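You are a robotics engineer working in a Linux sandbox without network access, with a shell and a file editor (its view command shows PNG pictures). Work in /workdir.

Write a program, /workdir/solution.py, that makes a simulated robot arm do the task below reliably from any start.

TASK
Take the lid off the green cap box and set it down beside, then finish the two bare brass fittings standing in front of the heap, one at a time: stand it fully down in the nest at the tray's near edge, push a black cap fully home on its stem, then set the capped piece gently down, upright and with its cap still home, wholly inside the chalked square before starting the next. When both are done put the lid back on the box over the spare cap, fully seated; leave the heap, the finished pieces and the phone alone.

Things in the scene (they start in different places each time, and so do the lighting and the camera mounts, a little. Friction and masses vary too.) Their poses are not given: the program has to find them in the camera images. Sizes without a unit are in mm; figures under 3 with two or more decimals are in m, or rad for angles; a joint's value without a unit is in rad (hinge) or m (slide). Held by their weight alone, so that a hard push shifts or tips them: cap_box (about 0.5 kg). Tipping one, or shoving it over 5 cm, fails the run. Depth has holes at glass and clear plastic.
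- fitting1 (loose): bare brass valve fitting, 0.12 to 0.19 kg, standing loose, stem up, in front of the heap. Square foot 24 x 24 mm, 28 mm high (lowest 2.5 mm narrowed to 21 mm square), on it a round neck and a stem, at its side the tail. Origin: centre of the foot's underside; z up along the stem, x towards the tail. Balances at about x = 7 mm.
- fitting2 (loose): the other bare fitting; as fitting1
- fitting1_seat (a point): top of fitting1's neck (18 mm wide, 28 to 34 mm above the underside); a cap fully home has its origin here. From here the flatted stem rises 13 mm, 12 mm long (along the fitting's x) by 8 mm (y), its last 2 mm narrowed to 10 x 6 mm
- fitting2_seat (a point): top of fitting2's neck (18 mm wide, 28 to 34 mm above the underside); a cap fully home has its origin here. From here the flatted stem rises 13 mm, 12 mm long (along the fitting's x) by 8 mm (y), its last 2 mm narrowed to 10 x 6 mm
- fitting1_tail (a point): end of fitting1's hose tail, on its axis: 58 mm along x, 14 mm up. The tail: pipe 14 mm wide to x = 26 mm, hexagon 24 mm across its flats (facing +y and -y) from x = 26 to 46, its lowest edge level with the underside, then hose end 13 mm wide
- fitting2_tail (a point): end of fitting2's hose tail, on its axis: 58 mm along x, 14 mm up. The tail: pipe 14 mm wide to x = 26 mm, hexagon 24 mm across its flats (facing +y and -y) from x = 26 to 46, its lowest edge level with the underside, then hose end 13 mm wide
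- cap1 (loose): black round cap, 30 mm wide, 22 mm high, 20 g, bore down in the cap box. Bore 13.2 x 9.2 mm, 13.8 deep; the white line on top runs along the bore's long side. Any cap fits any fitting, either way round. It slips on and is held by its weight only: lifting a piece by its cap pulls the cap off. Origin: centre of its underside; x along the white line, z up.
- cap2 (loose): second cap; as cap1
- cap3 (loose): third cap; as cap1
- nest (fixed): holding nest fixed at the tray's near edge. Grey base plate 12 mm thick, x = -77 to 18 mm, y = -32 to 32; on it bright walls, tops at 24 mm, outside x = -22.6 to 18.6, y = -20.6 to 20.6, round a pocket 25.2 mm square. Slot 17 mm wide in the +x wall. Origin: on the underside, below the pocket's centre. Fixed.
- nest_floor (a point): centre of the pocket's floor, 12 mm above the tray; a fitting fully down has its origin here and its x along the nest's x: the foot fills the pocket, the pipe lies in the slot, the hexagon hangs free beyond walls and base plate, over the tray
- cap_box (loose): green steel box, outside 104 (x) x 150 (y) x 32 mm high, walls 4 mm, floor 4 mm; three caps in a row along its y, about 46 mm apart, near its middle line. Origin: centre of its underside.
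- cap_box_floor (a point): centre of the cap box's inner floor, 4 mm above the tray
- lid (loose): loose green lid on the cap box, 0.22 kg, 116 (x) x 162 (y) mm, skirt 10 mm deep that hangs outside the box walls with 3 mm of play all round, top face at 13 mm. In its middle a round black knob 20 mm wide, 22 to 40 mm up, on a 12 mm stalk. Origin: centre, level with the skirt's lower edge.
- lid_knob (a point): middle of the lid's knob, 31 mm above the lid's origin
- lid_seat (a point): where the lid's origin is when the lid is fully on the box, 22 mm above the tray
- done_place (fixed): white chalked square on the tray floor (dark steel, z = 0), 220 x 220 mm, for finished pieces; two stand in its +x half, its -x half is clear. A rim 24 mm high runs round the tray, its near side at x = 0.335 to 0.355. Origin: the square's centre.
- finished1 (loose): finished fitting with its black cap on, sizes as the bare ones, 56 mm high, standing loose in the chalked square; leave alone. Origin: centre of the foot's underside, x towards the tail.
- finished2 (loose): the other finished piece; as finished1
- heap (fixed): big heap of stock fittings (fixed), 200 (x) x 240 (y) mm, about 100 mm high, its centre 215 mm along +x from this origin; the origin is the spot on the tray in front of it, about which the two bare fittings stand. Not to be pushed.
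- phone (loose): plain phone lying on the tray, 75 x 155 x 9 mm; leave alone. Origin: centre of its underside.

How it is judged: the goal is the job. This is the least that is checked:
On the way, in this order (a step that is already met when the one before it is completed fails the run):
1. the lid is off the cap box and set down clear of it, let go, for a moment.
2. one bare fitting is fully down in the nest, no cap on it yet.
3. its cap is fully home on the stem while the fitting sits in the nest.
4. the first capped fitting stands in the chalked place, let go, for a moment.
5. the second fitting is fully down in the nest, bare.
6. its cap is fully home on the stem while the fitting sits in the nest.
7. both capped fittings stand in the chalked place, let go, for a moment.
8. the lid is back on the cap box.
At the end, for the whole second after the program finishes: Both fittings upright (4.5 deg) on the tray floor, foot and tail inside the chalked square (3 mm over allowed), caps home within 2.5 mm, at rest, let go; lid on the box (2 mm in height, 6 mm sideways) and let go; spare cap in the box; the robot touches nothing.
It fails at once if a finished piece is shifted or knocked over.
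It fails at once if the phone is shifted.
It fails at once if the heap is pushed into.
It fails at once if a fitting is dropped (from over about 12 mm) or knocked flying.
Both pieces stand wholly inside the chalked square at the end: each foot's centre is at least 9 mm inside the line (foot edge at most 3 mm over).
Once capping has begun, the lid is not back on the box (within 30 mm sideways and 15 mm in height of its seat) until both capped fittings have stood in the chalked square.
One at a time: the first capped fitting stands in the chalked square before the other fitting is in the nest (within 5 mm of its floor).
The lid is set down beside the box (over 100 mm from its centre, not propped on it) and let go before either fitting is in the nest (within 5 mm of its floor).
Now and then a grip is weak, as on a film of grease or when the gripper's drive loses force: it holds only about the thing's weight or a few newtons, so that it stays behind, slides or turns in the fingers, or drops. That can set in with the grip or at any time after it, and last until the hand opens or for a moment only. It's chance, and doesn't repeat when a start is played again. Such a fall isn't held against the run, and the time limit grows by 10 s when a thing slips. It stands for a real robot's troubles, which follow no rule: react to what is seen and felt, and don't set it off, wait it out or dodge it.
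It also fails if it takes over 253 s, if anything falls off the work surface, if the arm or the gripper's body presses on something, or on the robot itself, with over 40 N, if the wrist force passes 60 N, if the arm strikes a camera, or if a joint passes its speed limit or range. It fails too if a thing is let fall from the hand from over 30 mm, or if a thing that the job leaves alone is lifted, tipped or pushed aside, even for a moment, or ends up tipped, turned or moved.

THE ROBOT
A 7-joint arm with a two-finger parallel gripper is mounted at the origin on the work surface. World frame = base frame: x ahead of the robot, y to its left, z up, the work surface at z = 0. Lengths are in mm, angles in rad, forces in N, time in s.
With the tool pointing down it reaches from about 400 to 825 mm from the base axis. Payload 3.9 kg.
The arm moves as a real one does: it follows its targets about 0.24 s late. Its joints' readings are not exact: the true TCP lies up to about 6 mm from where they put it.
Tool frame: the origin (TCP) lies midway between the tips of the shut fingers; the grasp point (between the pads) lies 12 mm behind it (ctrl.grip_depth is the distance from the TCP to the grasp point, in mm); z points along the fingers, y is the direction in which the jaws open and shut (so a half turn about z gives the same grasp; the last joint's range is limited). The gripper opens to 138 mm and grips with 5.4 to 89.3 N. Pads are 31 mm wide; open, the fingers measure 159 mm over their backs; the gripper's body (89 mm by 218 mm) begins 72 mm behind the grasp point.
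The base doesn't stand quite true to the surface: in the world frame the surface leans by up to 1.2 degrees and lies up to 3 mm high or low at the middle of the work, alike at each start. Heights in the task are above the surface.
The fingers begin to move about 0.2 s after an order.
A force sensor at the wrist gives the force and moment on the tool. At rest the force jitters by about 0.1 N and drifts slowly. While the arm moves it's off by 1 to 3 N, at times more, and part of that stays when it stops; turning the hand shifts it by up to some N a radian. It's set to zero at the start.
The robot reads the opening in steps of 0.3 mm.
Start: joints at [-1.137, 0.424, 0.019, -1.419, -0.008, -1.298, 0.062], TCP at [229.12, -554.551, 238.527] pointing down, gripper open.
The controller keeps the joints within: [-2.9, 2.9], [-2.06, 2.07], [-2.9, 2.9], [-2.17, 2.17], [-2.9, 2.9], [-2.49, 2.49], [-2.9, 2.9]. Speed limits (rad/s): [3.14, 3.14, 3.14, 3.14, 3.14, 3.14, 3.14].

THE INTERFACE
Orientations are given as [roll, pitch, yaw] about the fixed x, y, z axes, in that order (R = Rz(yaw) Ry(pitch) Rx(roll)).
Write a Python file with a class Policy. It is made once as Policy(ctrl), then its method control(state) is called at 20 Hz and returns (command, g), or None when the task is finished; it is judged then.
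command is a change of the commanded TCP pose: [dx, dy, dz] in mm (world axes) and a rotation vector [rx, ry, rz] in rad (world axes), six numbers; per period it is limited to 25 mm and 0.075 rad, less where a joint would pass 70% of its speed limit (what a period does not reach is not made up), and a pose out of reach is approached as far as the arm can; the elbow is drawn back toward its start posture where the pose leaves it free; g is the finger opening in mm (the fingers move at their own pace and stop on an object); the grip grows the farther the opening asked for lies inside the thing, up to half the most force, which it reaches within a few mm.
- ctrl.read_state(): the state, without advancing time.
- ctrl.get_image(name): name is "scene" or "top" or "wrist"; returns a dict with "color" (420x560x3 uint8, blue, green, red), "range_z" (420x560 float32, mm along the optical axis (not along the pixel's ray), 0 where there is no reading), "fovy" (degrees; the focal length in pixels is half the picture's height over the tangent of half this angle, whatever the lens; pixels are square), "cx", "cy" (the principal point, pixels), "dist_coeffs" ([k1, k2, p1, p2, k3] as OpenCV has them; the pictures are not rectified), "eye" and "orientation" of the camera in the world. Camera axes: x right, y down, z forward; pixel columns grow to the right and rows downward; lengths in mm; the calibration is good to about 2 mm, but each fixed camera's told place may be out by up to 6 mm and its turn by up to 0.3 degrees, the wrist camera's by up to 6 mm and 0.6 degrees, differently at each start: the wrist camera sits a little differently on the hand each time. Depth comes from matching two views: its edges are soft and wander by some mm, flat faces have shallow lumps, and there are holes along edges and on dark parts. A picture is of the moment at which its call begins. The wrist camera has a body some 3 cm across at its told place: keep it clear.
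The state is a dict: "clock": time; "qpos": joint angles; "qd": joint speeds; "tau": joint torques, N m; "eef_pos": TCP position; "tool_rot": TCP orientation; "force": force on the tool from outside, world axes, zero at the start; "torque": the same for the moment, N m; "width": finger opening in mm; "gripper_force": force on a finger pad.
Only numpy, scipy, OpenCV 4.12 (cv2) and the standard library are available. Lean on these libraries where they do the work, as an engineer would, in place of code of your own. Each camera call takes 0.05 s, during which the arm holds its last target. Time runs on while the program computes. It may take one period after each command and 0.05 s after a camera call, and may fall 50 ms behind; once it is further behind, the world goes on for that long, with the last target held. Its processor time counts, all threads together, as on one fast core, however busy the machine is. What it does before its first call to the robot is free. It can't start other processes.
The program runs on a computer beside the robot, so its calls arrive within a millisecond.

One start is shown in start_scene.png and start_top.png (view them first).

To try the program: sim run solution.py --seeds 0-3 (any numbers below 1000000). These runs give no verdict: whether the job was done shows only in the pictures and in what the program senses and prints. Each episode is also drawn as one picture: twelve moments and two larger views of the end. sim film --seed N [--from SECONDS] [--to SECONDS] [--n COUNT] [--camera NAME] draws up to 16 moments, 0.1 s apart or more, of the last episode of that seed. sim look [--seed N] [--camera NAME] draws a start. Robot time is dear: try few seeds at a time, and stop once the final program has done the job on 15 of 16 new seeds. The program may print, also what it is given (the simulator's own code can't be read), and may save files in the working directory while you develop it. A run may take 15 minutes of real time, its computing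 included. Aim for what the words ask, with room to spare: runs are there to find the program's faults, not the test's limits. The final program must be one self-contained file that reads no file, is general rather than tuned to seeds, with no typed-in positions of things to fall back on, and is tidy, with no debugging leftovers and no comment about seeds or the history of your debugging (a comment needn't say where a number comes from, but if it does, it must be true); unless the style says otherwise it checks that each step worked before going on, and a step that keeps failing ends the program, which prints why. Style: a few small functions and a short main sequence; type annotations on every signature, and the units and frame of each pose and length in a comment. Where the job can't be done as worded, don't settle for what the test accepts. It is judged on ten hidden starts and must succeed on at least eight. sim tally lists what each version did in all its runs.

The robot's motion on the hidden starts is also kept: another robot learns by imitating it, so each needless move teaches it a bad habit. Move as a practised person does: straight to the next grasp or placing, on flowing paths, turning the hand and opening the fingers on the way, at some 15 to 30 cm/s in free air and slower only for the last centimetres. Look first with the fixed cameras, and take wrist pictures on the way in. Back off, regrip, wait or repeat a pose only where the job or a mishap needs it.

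```bash
cd /workdir; ls -la; sim --help; nproc; python3 -c "import sys;print(sys.version)"
```

View /workdir/start_scene.png

View /workdir/start_top.png

```text
total 608
drwxr-xr-x  3 agent agent   4096 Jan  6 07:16 .
drwxr-xr-x 23 root  root    4096 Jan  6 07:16 ..
drwxr-xr-x  2 agent agent   4096 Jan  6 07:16 pics
-rw-r--r--  1 agent agent 333808 Jan  1  1970 start_scene.png
-rw-r--r--  1 agent agent 274094 Jan  1  1970 start_top.png
usage: sim [-h] {run,look,film,tally} ...

positional arguments:
  {run,look,film,tally}

options:
  -h, --help            show this help message and exit
4
3.13.15 (main, Aug  5 2026, 12:25:43) [GCC 15.3.0]
```

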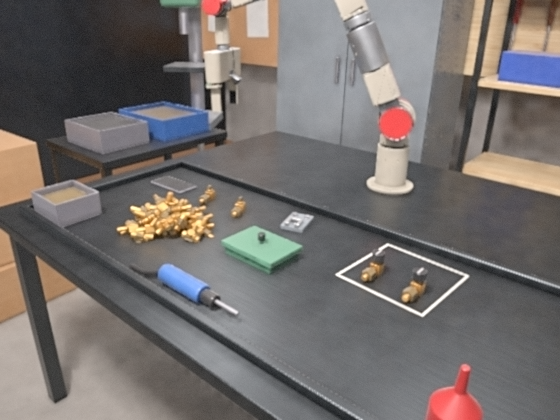

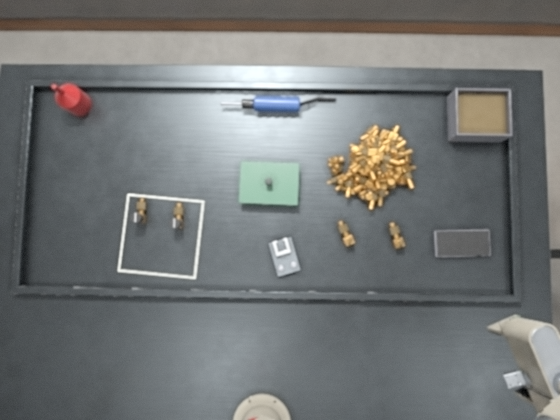

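```bash
cd /workdir; for c in run look film tally; do sim $c --help; done; ls pics; sim tally; python3 -c "import matplotlib; print(1)"; pip list 2>/dev/null
```

```text
usage: sim run [-h] [--seeds SEEDS] [--film] program

positional arguments:
  program

options:
  -h, --help     show this help message and exit
  --seeds SEEDS
  --film
usage: sim look [-h] [--seed SEED] [--camera CAMERA]

options:
  -h, --help       show this help message and exit
  --seed SEED
  --camera CAMERA
usage: sim film [-h] [--seed SEED] [--from START] [--to STOP] [--n N]
                [--camera CAMERA]

options:
  -h, --help       show this help message and exit
  --seed SEED
  --from START
  --to STOP
  --n N
  --camera CAMERA
usage: sim tally [-h] [program]

positional arguments:
  program

options:
  -h, --help  show this help message and exit
no runs yet
Traceback (most recent call last):
  File "<string>", line 1, in <module>
    import matplotlib; print(1)
    ^^^^^^^^^^^^^^^^^
ModuleNotFoundError: No module named 'matplotlib'
```

```bash
cd /workdir; mkdir -p dev; cat > dev/p0.py <<'E'
import pickle, numpy as np, time, os
class Policy:
    def __init__(s, ctrl):
        s.c=ctrl
        st=ctrl.read_state(); print(st, ctrl.grip_depth, [a for a in dir(ctrl) if not a.startswith('_')])
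        d={n:ctrl.get_image(n) for n in ('scene','top','wrist')}
        for n in d: print(n,{k:v for k,v in d[n].items() if k not in('color','range_z')})
        d['st']=st
        i=0
        while os.path.exists(f'/workdir/dev/s{i}.pkl'): i+=1
        pickle.dump(d,open(f'/workdir/dev/s{i}.pkl','wb'))
    def control(s, st): return None
E
time sim run dev/p0.py --seeds 0-3; ls dev pics
```

```text
seed 0: ran (1.45 s)
  peaks (forces smoothed over 0.04 s; joint_speed as a share of its limit): {'wrist_N': 0.94, 'joint_speed': 0.01}
  printed:
    {'clock': 0.0, 'qpos': array([-1.13314067,  0.43390324,  0.02621831, -1.42018681, -0.00545815,
           -1.29417042,  0.0591769 ]), 'qd': array([-0.00199358, -0.01035944, -0.00243452,  0.00861291, -0.00259025,
            0.00489609, -0.00221331]), 'tau': array([ -0.87299113, -28.94656223,  -1.21334802,  19.97117459,
            -0.89847711,  -0.08217295,   0.0647178 ]), 'eef_pos': array([ 236.27492148, -552.90651355,  232.13450883]), 'tool_rot': array([-3.13620774,  0.00685426, -1.1669656 ]), 'force': array([0., 0., 0.]), 'torque': array([-0.00231423, -0.00149693, -0.00348097]), 'gripper_force': 0.0, 'width': 137.70000000000002} 11.5 ['MotionError', 'get_image', 'grip_depth', 'read_state']
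    scene {'fovy': 48.888024572732334, 'cx': 272.9260914340325, 'cy': 207.56502552724447, 'dist_coeffs': array([-0.05408496,  0.        ,  0.        ,  0.        ,  0.        ]), 'eye': array([1364.84603831,  642.90084766,  596.05633751]), 'orientation': array([-2.02937225,  0.01120824,  2.28079327])}
    top {'fovy': 52.11803795370013, 'cx': 290.0037240110713, 'cy': 213.42981801929128, 'dist_coeffs': array([-0.0174754,  0.       ,  0.       ,  0.       ,  0.       ]), 'eye': array([ 451.71207478,  -70.36527491, 1200.99675761]), 'orientation': array([-3.05124508, -0.01656126, -1.57827594])}
    wrist {'fovy': 65.33424009971034, 'cx': 283.43359182537733, 'cy': 203.9579782102997, 'dist_coeffs': array([-0.07141795,  0.        ,  0.        ,  0.        ,  0.        ]), 'eye': array([ 246.67127734, -628.85717754,  410.08327994]), 'orientation': array([ 2.88504077,  0.00575503, -2.73750584])}
seed 1: ran (1.45 s)
  peaks (forces smoothed over 0.04 s; joint_speed as a share of its limit): {'wrist_N': 0.94, 'joint_speed': 0.01}
  printed:
    {'clock': 0.0, 'qpos': array([-1.13313749,  0.43390615,  0.02621388, -1.42018998, -0.00545726,
           -1.29416201,  0.05917062]), 'qd': array([-0.00173544, -0.00970385,  0.00093341,  0.01014005, -0.00236866,
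            0.00355614, -0.00170757]), 'tau': array([ -0.86448905, -28.88329871,  -1.18293493,  20.04648276,
            -0.84212275,  -0.05787531,   0.06372726]), 'eef_pos': array([ 236.27525566, -552.90760979,  232.1316388 ]), 'tool_rot': array([-3.13620848,  0.00685189, -1.16696043]), 'force': array([0., 0., 0.]), 'torque': array([ 0.00343505, -0.00785925,  0.00232524]), 'gripper_force': 0.0, 'width': 137.70000000000002} 11.5 ['MotionError', 'get_image', 'grip_depth', 'read_state']
    scene {'fovy': 48.888024572732334, 'cx': 272.9260914340325, 'cy': 207.56502552724447, 'dist_coeffs': array([-0.05408496,  0.        ,  0.        ,  0.        ,  0.        ]), 'eye': array([1368.54427015,  618.69742287,  559.63562683]), 'orientation': array([-2.01170781,  0.01311381,  2.2590063 ])}
    top {'fovy': 52.11803795370013, 'cx': 290.0037240110713, 'cy': 213.42981801929128, 'dist_coeffs': array([-0.0174754,  0.       ,  0.       ,  0.       ,  0.       ]), 'eye': array([ 433.02561955,  -59.79819907, 1222.3056041 ]), 'orientation': array([-3.04226153, -0.01296582, -1.59134555])}
    wrist {'fovy': 65.33424009971034, 'cx': 283.43359182537733, 'cy': 203.9579782102997, 'dist_coeffs': array([-0.07141795,  0.        ,  0.        ,  0.        ,  0.        ]), 'eye': array([ 246.67193395, -628.85694516,  410.07824186]), 'orientation': array([ 2.88504077,  0.00575503, -2.73750584])}
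seed 2: ran (1.45 s)
  peaks (forces smoothed over 0.04 s; joint_speed as a share of its limit): {'wrist_N': 0.94, 'joint_speed': 0.01}
  printed:
    {'clock': 0.0, 'qpos': array([-1.13313322,  0.43390626,  0.02621592, -1.42018711, -0.00546071,
           -1.29415946,  0.05917274]), 'qd': array([ 8.72123057e-04, -8.99953093e-03,  8.53502986e-05,  7.32597101e-03,
           -2.58658057e-03,  2.65541887e-03, -2.25324299e-03]), 'tau': array([-8.74132427e-01, -2.89413674e+01, -1.27748730e+00,  1.99704845e+01,
           -8.81145392e-01, -7.78793390e-02, -3.71172200e-03]), 'eef_pos': array([ 236.27865824, -552.90877424,  232.13273655]), 'tool_rot': array([-3.13621064,  0.00684643, -1.16695551]), 'force': array([0., 0., 0.]), 'torque': array([ 0.00086511,  0.00451332, -0.00245812]), 'gripper_force': 0.0, 'width': 137.70000000000002} 11.5 ['MotionError', 'get_image', 'grip_depth', 'read_state']
    scene {'fovy': 48.888024572732334, 'cx': 272.9260914340325, 'cy': 207.56502552724447, 'dist_coeffs': array([-0.05408496,  0.        ,  0.        ,  0.        ,  0.        ]), 'eye': array([1383.76010748,  650.22524062,  581.0511713 ]), 'orientation': array([-2.01739595,  0.04265314,  2.27806885])}
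    top {'fovy': 52.11803795370013, 'cx': 290.0037240110713, 'cy': 213.42981801929128, 'dist_coeffs': array([-0.0174754,  0.       ,  0.       ,  0.       ,  0.       ]), 'eye': array([ 444.19974984,  -43.22416965, 1229.09616152]), 'orientation': array([-3.04735425, -0.04064487, -1.55907792])}
    wrist {'fovy': 65.33424009971034, 'cx': 283.43359182537733, 'cy': 203.9579782102997, 'dist_coeffs': array([-0.07141795,  0.        ,  0.        ,  0.        ,  0.        ]), 'eye': array([ 246.6713919 , -628.86306251,  410.07418479]), 'orientation': array([ 2.88504077,  0.00575503, -2.73750584])}
seed 3: ran (1.45 s)
  peaks (forces smoothed over 0.04 s; joint_speed as a share of its limit): {'wrist_N': 0.94, 'joint_speed': 0.01}
  printed:
    {'clock': 0.0, 'qpos': array([-1.1331363 ,  0.43390569,  0.02621275, -1.42018747, -0.00545298,
           -1.29416369,  0.05917374]), 'qd': array([-4.93268399e-05, -8.65113264e-03, -1.32091358e-03,  7.73698292e-03,
           -3.44182208e-03,  1.14211039e-03, -2.48344860e-03]), 'tau': array([ -0.80990344, -28.91435174,  -1.2444581 ,  19.91270893,
            -0.88279013,  -0.04115959,   0.07693064]), 'eef_pos': array([ 236.27680476, -552.90734956,  232.13277176]), 'tool_rot': array([-3.13620482,  0.00685085, -1.16696457]), 'force': array([0., 0., 0.]), 'torque': array([-0.00228618, -0.0031782 , -0.00486002]), 'gripper_force': 0.0, 'width': 137.70000000000002} 11.5 ['MotionError', 'get_image', 'grip_depth', 'read_state']
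    scene {'fovy': 48.888024572732334, 'cx': 272.9260914340325, 'cy': 207.56502552724447, 'dist_coeffs': array([-0.05408496,  0.        ,  0.        ,  0.        ,  0.        ]), 'eye': array([1383.55116454,  633.43121997,  583.48937722]), 'orientation': array([-2.02259207,  0.02742692,  2.27429485])}
    top {'fovy': 52.11803795370013, 'cx': 290.0037240110713, 'cy': 213.42981801929128, 'dist_coeffs': array([-0.0174754,  0.       ,  0.       ,  0.       ,  0.       ]), 'eye': array([ 458.29586846,  -59.23896017, 1228.20851567]), 'orientation': array([-3.07654001, -0.0059671 , -1.54736658])}
    wrist {'fovy': 65.33424009971034, 'cx': 283.43359182537733, 'cy': 203.9579782102997, 'dist_coeffs': array([-0.07141795,  0.        ,  0.        ,  0.        ,  0.        ]), 'eye': array([ 246.67128266, -628.859468  ,  410.07993615]), 'orientation': array([ 2.88504077,  0.00575503, -2.73750584])}
4 run
dev:
p0.py
s0.pkl
s1.pkl
s2.pkl
s3.pkl

pics:

real	0m4.096s
user	0m0.018s
sys	0m0.009s
```

```bash
cd /workdir; cat > dev/v.py <<'E'
import pickle,cv2,numpy as np
ds=[pickle.load(open(f'dev/s{i}.pkl','rb')) for i in range(4)]
t=[cv2.resize(d['top']['color'][50:320],None,fx=1.7,fy=1.7,interpolation=cv2.INTER_CUBIC) for d in ds]
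cv2.imwrite('dev/a.png',np.vstack([np.hstack(t[:2]),np.hstack(t[2:])]))
def dv(z,a,b): return cv2.applyColorMap(np.uint8(np.clip((z-a)/(b-a),0,1)*255),cv2.COLORMAP_JET)*(z>0)[...,None].astype(np.uint8)
d=ds[0]
cv2.imwrite('dev/b.png',np.vstack([np.hstack([d['wrist']['color'],dv(d['wrist']['range_z'],100,500)]),np.hstack([d['top']['color'],dv(d['top']['range_z'],1120,1280)])]))
E
python3 dev/v.py
```

View /workdir/dev/a.png

View /workdir/dev/b.png

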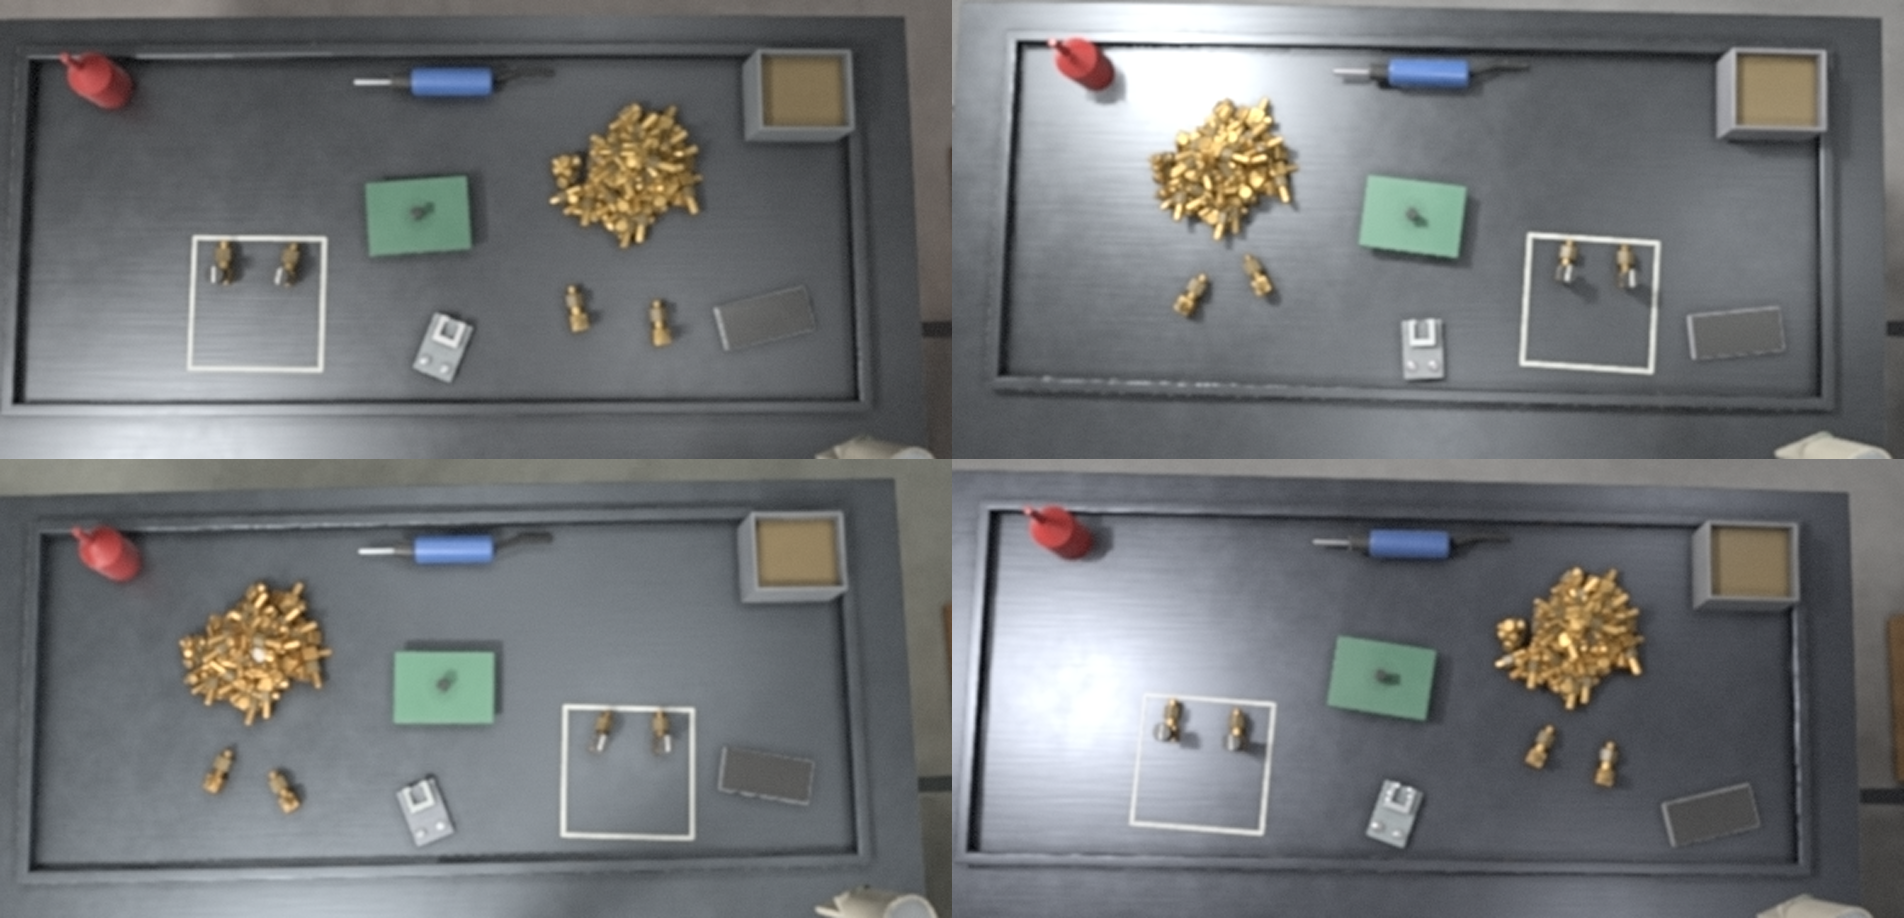

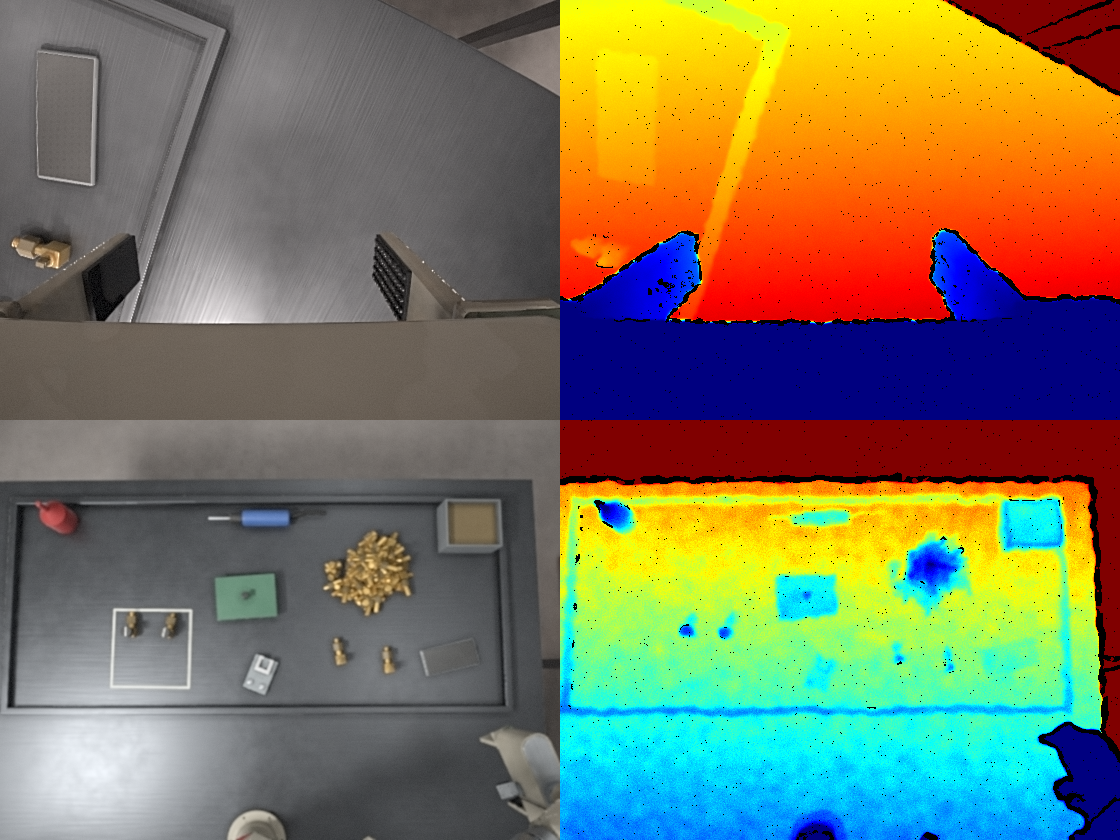

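```bash
cd /workdir; cat > dev/geo.py <<'E'
import pickle,cv2,numpy as np
from scipy.spatial.transform import Rotation as Rot
class View:
    def __init__(s,im):
        s.color=im['color']; s.z=im['range_z']; f=210/np.tan(np.radians(im['fovy'])/2)
        s.K=np.array([[f,0,im['cx']],[0,f,im['cy']],[0,0,1]]); s.D=im['dist_coeffs']
        s.R=Rot.from_euler('xyz',im['orientation']).as_matrix(); s.eye=np.array(im['eye'])
        uv=np.dstack(np.meshgrid(np.arange(560.),np.arange(420.))).reshape(-1,1,2)
        r=cv2.undistortPoints(uv,s.K,s.D).reshape(420,560,2)
        s.rays=np.dstack([r,np.ones((420,560))])
        s.P=(s.rays*s.z[...,None])@s.R.T+s.eye
    def proj(s,P):
        c=(P-s.eye)@s.R; n=c[...,:2]/c[...,2:]
        n=n*(1+s.D[0]*(n**2).sum(-1,keepdims=True))
        return (n*s.K[0,0]+s.K[:2,2]).astype(np.float32)
def dv(z,a,b): return cv2.applyColorMap(np.uint8(np.clip((z-a)/(b-a),0,1)*255),cv2.COLORMAP_JET)
E
cat > dev/v.py <<'E'
from geo import *
out=[]
for i in range(4):
    d=pickle.load(open(f'dev/s{i}.pkl','rb'))
    for n in('scene','top'):
        v=View(d[n]); P=v.P[v.z>0]; P=P[(P[:,0]>370)&(P[:,0]<850)&(abs(P[:,1])<550)]
        A=np.c_[P[:,0]-600,P[:,1],np.ones(len(P))]; m=abs(P[:,2])<25
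        for t in(10,5,3,3): c=np.linalg.lstsq(A[m],P[m,2],rcond=None)[0]; m=abs(A@c-P[:,2])<t
        print(i,n,c,np.std((A@c-P[:,2])[m]),m.mean())
    X,Y=np.meshgrid(np.arange(950,300,-2.),np.arange(650,-650,-2.),indexing='ij')
    G=np.dstack([X,Y,c[0]*(X-600)+c[1]*Y+c[2]])
    uv=v.proj(G); H=v.P[...,2]-(c[0]*(v.P[...,0]-600)+c[1]*v.P[...,1]+c[2]); H[v.z==0]=-10
    vs=View(d['scene'])
    out.append(np.hstack([cv2.remap(v.color,uv,None,cv2.INTER_LINEAR),dv(cv2.remap(H.astype('f4'),uv,None,cv2.INTER_NEAREST),-10,50),cv2.remap(vs.color,vs.proj(G),None,cv2.INTER_LINEAR)]))
cv2.imwrite('dev/a.png',np.vstack(out))
v=View(d['wrist']); st=d['st']; R=Rot.from_euler('xyz',st['tool_rot']).as_matrix()
print(R.T@(v.eye-st['eef_pos']),R.T@v.R)
W=[cv2.resize(pickle.load(open(f'dev/s{i}.pkl','rb'))['wrist']['color'][200:340,40:500],None,fx=3,fy=3,interpolation=cv2.INTER_CUBIC) for i in range(4)]
cv2.imwrite('dev/b.png',np.vstack(W))
E
python3 dev/v.py
```

View /workdir/dev/a.png

View /workdir/dev/b.png

```text
0 scene [ 0.00749945 -0.01190752  2.92076344] 1.5611899628666968 0.5706264288980338
0 top [ 0.01382993 -0.01364732  0.53425476] 1.6319940957110108 0.5535535383587844
1 scene [ 0.01478595 -0.01757548  6.38468712] 1.5867113390603929 0.5097977067213573
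1 top [ 0.01376672 -0.01764233  0.67633042] 1.640489693629475 0.535739729280456
2 scene [ 0.01256075 -0.0137013  -0.20444814] 1.5733848799097732 0.5293434892999638
2 top [ 0.00991069 -0.00982722  4.31806783] 1.6408533388101607 0.5336395992411296
3 scene [ 0.01207984 -0.01220296 -4.36168845] 1.5695812059009138 0.5637738580517353
3 top [ 0.01453026 -0.01437752  5.50368999] 1.6345968207494612 0.5390446831600635
[  72.70828229   19.32907071 -178.5500337 ] [[ 2.85388903e-04 -9.68984834e-01 -2.47120030e-01]
 [ 9.99999890e-01  3.68267542e-04 -2.89158236e-04]
 [ 3.71196231e-04 -2.47119920e-01  9.68984833e-01]]
```

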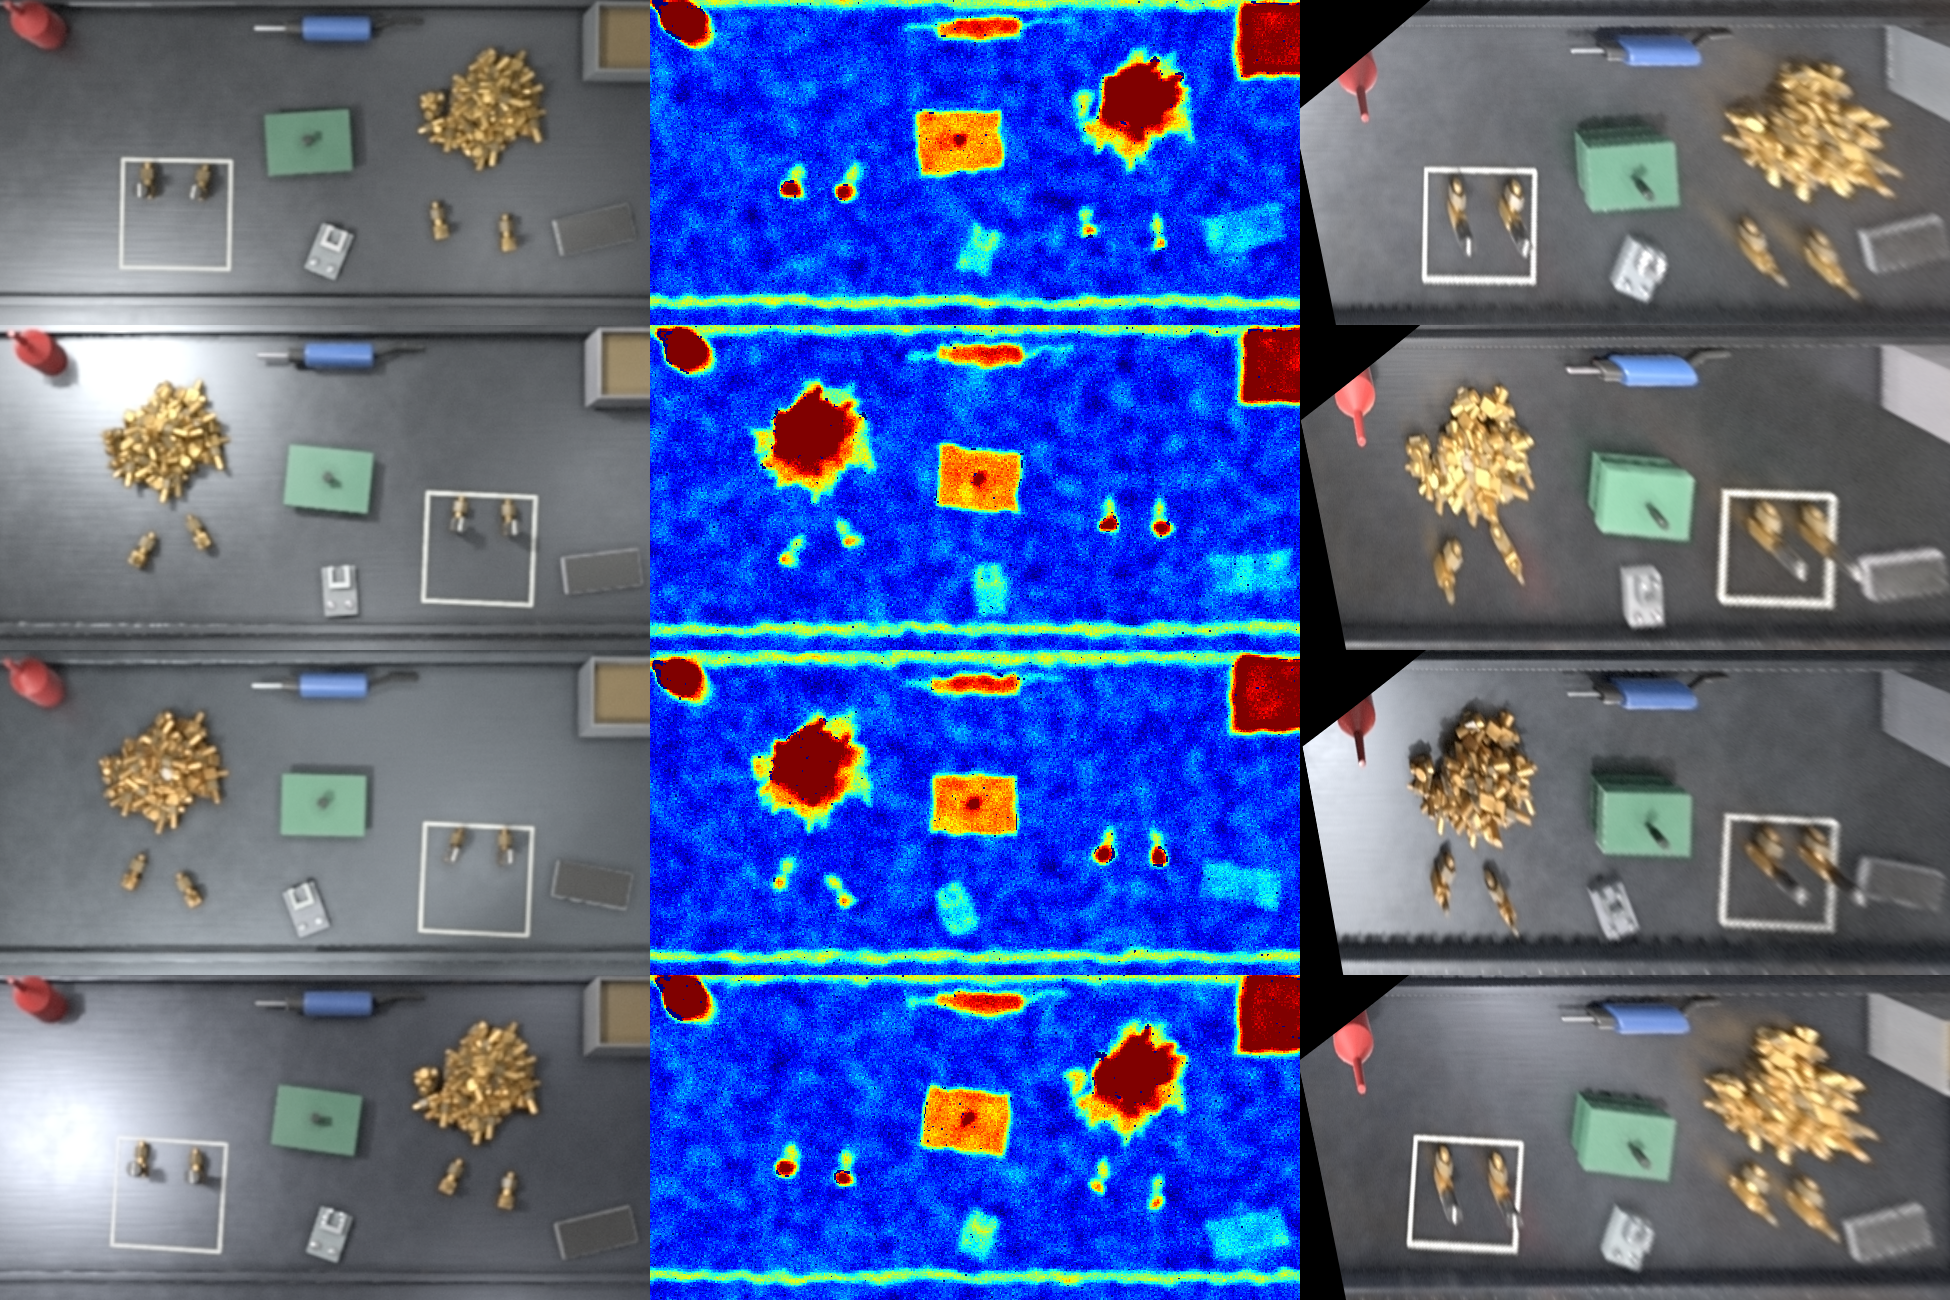

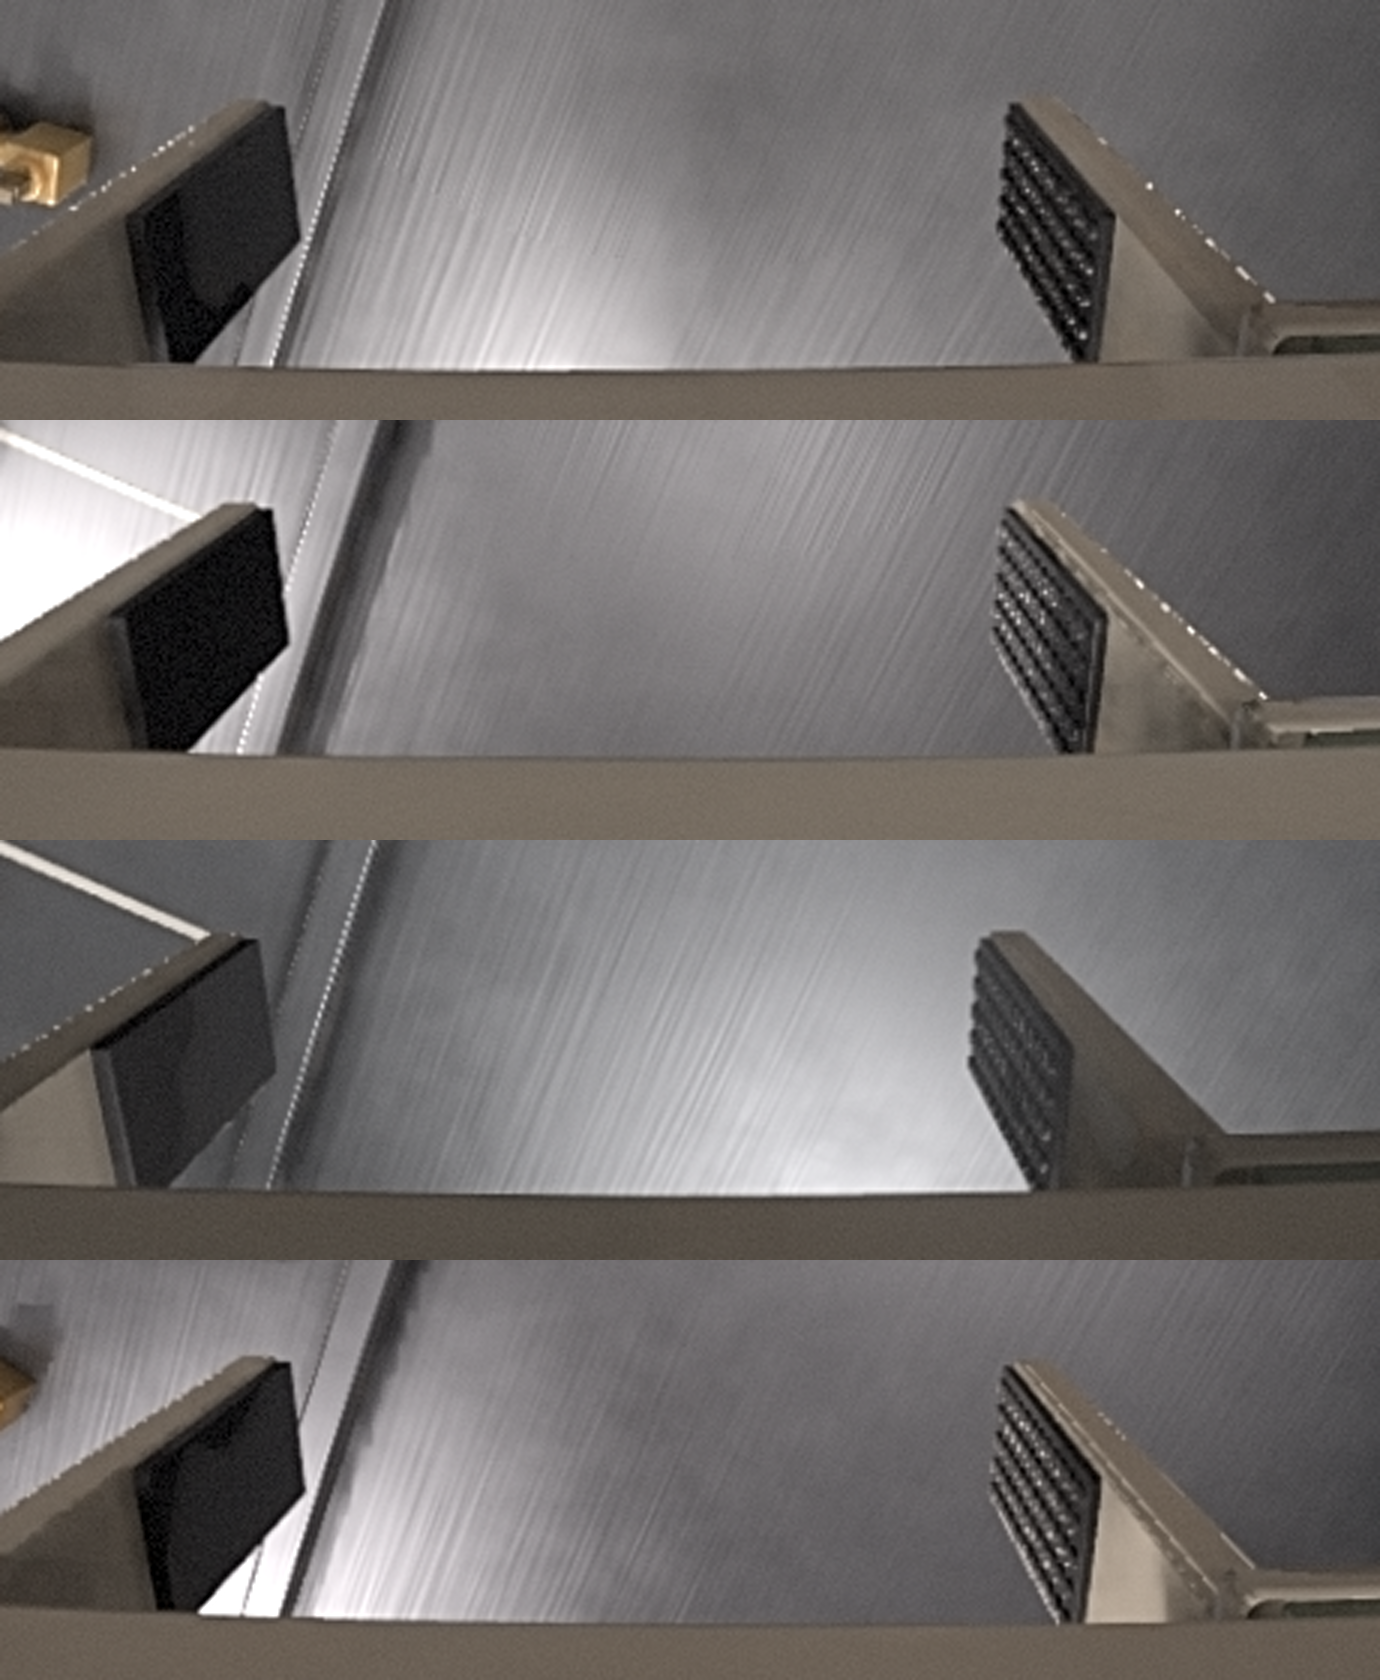

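```bash
cd /workdir; cat > dev/base.py <<'E'
from __future__ import annotations
import cv2, numpy as np
from scipy.spatial.transform import Rotation
from scipy import ndimage
cv2.setNumThreads(1)
Array=np.ndarray
DT=0.05
def rz(a): return Rotation.from_rotvec([0,0,a]).as_matrix()
def place(pose,pts): return np.asarray(pts,float)@rz(pose[3]).T+pose[:3]
def offset(pose,x=0,y=0,z=0): return np.r_[place(pose,[x,y,z]),pose[3]]
def wrap(a,p=2*np.pi): return (a+p/2)%p-p/2
class View:
    def __init__(s,im,tilt=np.eye(3),origin=np.zeros(3)):
        s.color,s.depth=im['color'],im['range_z']
        s.f=210/np.tan(np.radians(im['fovy'])/2); s.c=np.array([im['cx'],im['cy']]); s.D=im['dist_coeffs']
        s.R=tilt.T@Rotation.from_euler('xyz',im['orientation']).as_matrix(); s.eye=tilt.T@(im['eye']-origin)
    def project(s,P):
        c=(P-s.eye)@s.R; n=c[...,:2]/c[...,2:]
        return (n*(1+s.D[0]*(n**2).sum(-1,keepdims=True))*s.f+s.c).astype('f4')
    def cloud(s,step=1):
        v,u=np.nonzero(s.depth[::step,::step]); v*=step;u*=step
        n=cv2.undistortPoints(((np.c_[u,v]-s.c)/s.f)[:,None],np.eye(3),s.D)[:,0]
        return (np.c_[n,np.ones(len(n))]*s.depth[v,u,None])@s.R.T+s.eye
    def sample(s,img,P): return cv2.remap(img,s.project(P),None,cv2.INTER_LINEAR)
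    def heights(s,P):
        d=cv2.remap(cv2.medianBlur(s.depth,3),s.project(P),None,cv2.INTER_NEAREST)
        return np.where(d>0,s.eye[2]+(P[...,2]-s.eye[2])*d/((P-s.eye)@s.R[:,2]),np.nan).astype('f4')
def tray_frame(v):
    P=v.cloud(4); P=P[(P[:,0]>370)&(np.hypot(P[:,0],P[:,1])<850)]
    A=np.c_[P[:,:2],np.ones(len(P))]; m=abs(P[:,2])<25
    for t in(10,5,4,4): c=np.linalg.lstsq(A[m],P[m,2],rcond=None)[0]; m=abs(A@c-P[:,2])<t
    return Rotation.from_rotvec([c[1],-c[0],0]).as_matrix(),np.array([0,0,c[2]])
CELL=2.5
MAP=np.dstack(np.meshgrid(np.arange(330,920,CELL),np.arange(-620,620,CELL),[0.],indexing='ij')).reshape(236,-1,3)
def up(h): return np.array([0,0,h])
def match(img,draw,half,yaws):
    k=np.arange(-half,half+1,CELL); X,Y=np.meshgrid(k,k,indexing='ij'); best=(-2,None)
    for a in yaws:
        t=draw(X*np.cos(a)+Y*np.sin(a),Y*np.cos(a)-X*np.sin(a)).astype('f4')
        _,sc,_,(j,i)=cv2.minMaxLoc(cv2.matchTemplate(img,t,cv2.TM_CCOEFF_NORMED))
        if sc>best[0]: best=(sc,np.r_[MAP[i+len(k)//2,j+len(k)//2],a])
    return best
def blobs(mask):
    n,l,st,_=cv2.connectedComponentsWithStats(mask.astype('u1'))
    return [MAP[l==i][:,:2] for i in 1+np.argsort(-st[1:,4]) if st[i,4]*CELL**2>400]
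def axis(p): 
    c=np.cov(p.T); return .5*np.arctan2(2*c[0,1],c[0,0]-c[1,1])
def survey(top):
    hsv=cv2.cvtColor(top.color,cv2.COLOR_BGR2HSV)
    green=cv2.inRange(hsv,(50,50,40),(90,255,255)); brass=cv2.inRange(hsv,(8,70,50),(32,255,255))
    p=blobs(top.sample(green,MAP+up(35))>127)[0]
    lid=np.r_[p.mean(0),22,wrap(axis(p)+np.pi/2,np.pi)]
    b=blobs(cv2.morphologyEx(top.sample(brass,MAP+up(22)),cv2.MORPH_CLOSE,np.ones((3,3)))>127)
    spot=b[0].mean(0)-[215,0]
    fs=sorted(b[1:],key=lambda p:np.linalg.norm(p.mean(0)-spot))[:2]
    fs=[offset(np.r_[p.mean(0),0,axis(p)],-20) for p in fs]
    g=top.sample(cv2.cvtColor(top.color,cv2.COLOR_BGR2GRAY),MAP)
    ridge=np.minimum(cv2.morphologyEx(g,cv2.MORPH_TOPHAT,np.ones((7,7))),40).astype('f4')
    s1,sq=match(ridge,lambda x,y:np.exp(-((np.maximum(abs(x),abs(y))-110)/5)**2),140,np.radians(np.arange(-15,16,2.5)))
    H=np.nan_to_num(top.heights(MAP+up(12)))
    s2,nest=match(np.clip(H,-5,30),lambda x,y:cv2.GaussianBlur(12.*((abs(x)<47.5)&(abs(y)<32))+8.*((abs(x-27.5)<21)&(abs(y)<21)),(0,0),1.5),70,np.radians(np.arange(-40,41,5)))
    return dict(lid=lid,fs=fs,sq=sq,nest=offset(nest,29.5),s=(s1,s2),H=H)
E
cat > dev/v.py <<'E'
from base import *
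import pickle,time
np.set_printoptions(precision=2,suppress=True)
for i in range(4):
    d=pickle.load(open(f'dev/s{i}.pkl','rb')); t=time.process_time()
    fr=tray_frame(View(d['top'])); r=survey(View(d['top'],*fr)); r.pop('H'); print(r,time.process_time()-t)
E
python3 dev/v.py
```

```text
{'lid': array([663.4 ,  27.42,  22.  ,   0.05]), 'fs': [array([ 457.7 , -359.21,    0.  ,    0.  ]), array([ 483.26, -229.59,    0.  ,    0.15])], 'sq': array([522.5, 300. ,   0. ,   0. ]), 'nest': array([474.24, -19.97,   0.  ,  -0.44]), 's': (0.7936965227127075, 0.9134052395820618)} 0.08755337000000007
{'lid': array([635.74, -15.88,  22.  ,  -0.14]), 'fs': [array([476.76, 366.31,   0.  ,  -0.51]), array([512.96, 233.82,   0.  ,   0.54])], 'sq': array([ 502.5 , -307.5 ,    0.  ,   -0.04]), 'nest': array([456.55, -24.88,   0.  ,   0.17]), 's': (0.7828909754753113, 0.8748194575309753)} 0.08019640000000017
{'lid': array([637.06,  -0.15,  22.  ,  -0.04]), 'fs': [array([451.58, 254.89,   0.  ,   0.52]), array([483.26, 382.15,   0.  ,  -0.42])], 'sq': array([ 492.5 , -302.5 ,    0.  ,   -0.04]), 'nest': array([459.24,  47.47,   0.  ,   0.44]), 's': (0.7817584276199341, 0.916900098323822)} 0.07606119000000011
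{'lid': array([653.98,   8.8 ,  22.  ,  -0.16]), 'fs': [array([ 491.32, -351.36,    0.  ,   -0.36]), array([ 524.6 , -239.53,    0.  ,   -0.51])], 'sq': array([512.5 , 315.  ,   0.  ,  -0.04]), 'nest': array([457.72, -15.09,   0.  ,  -0.35]), 's': (0.7034546732902527, 0.8898117542266846)} 0.07540151000000006
```

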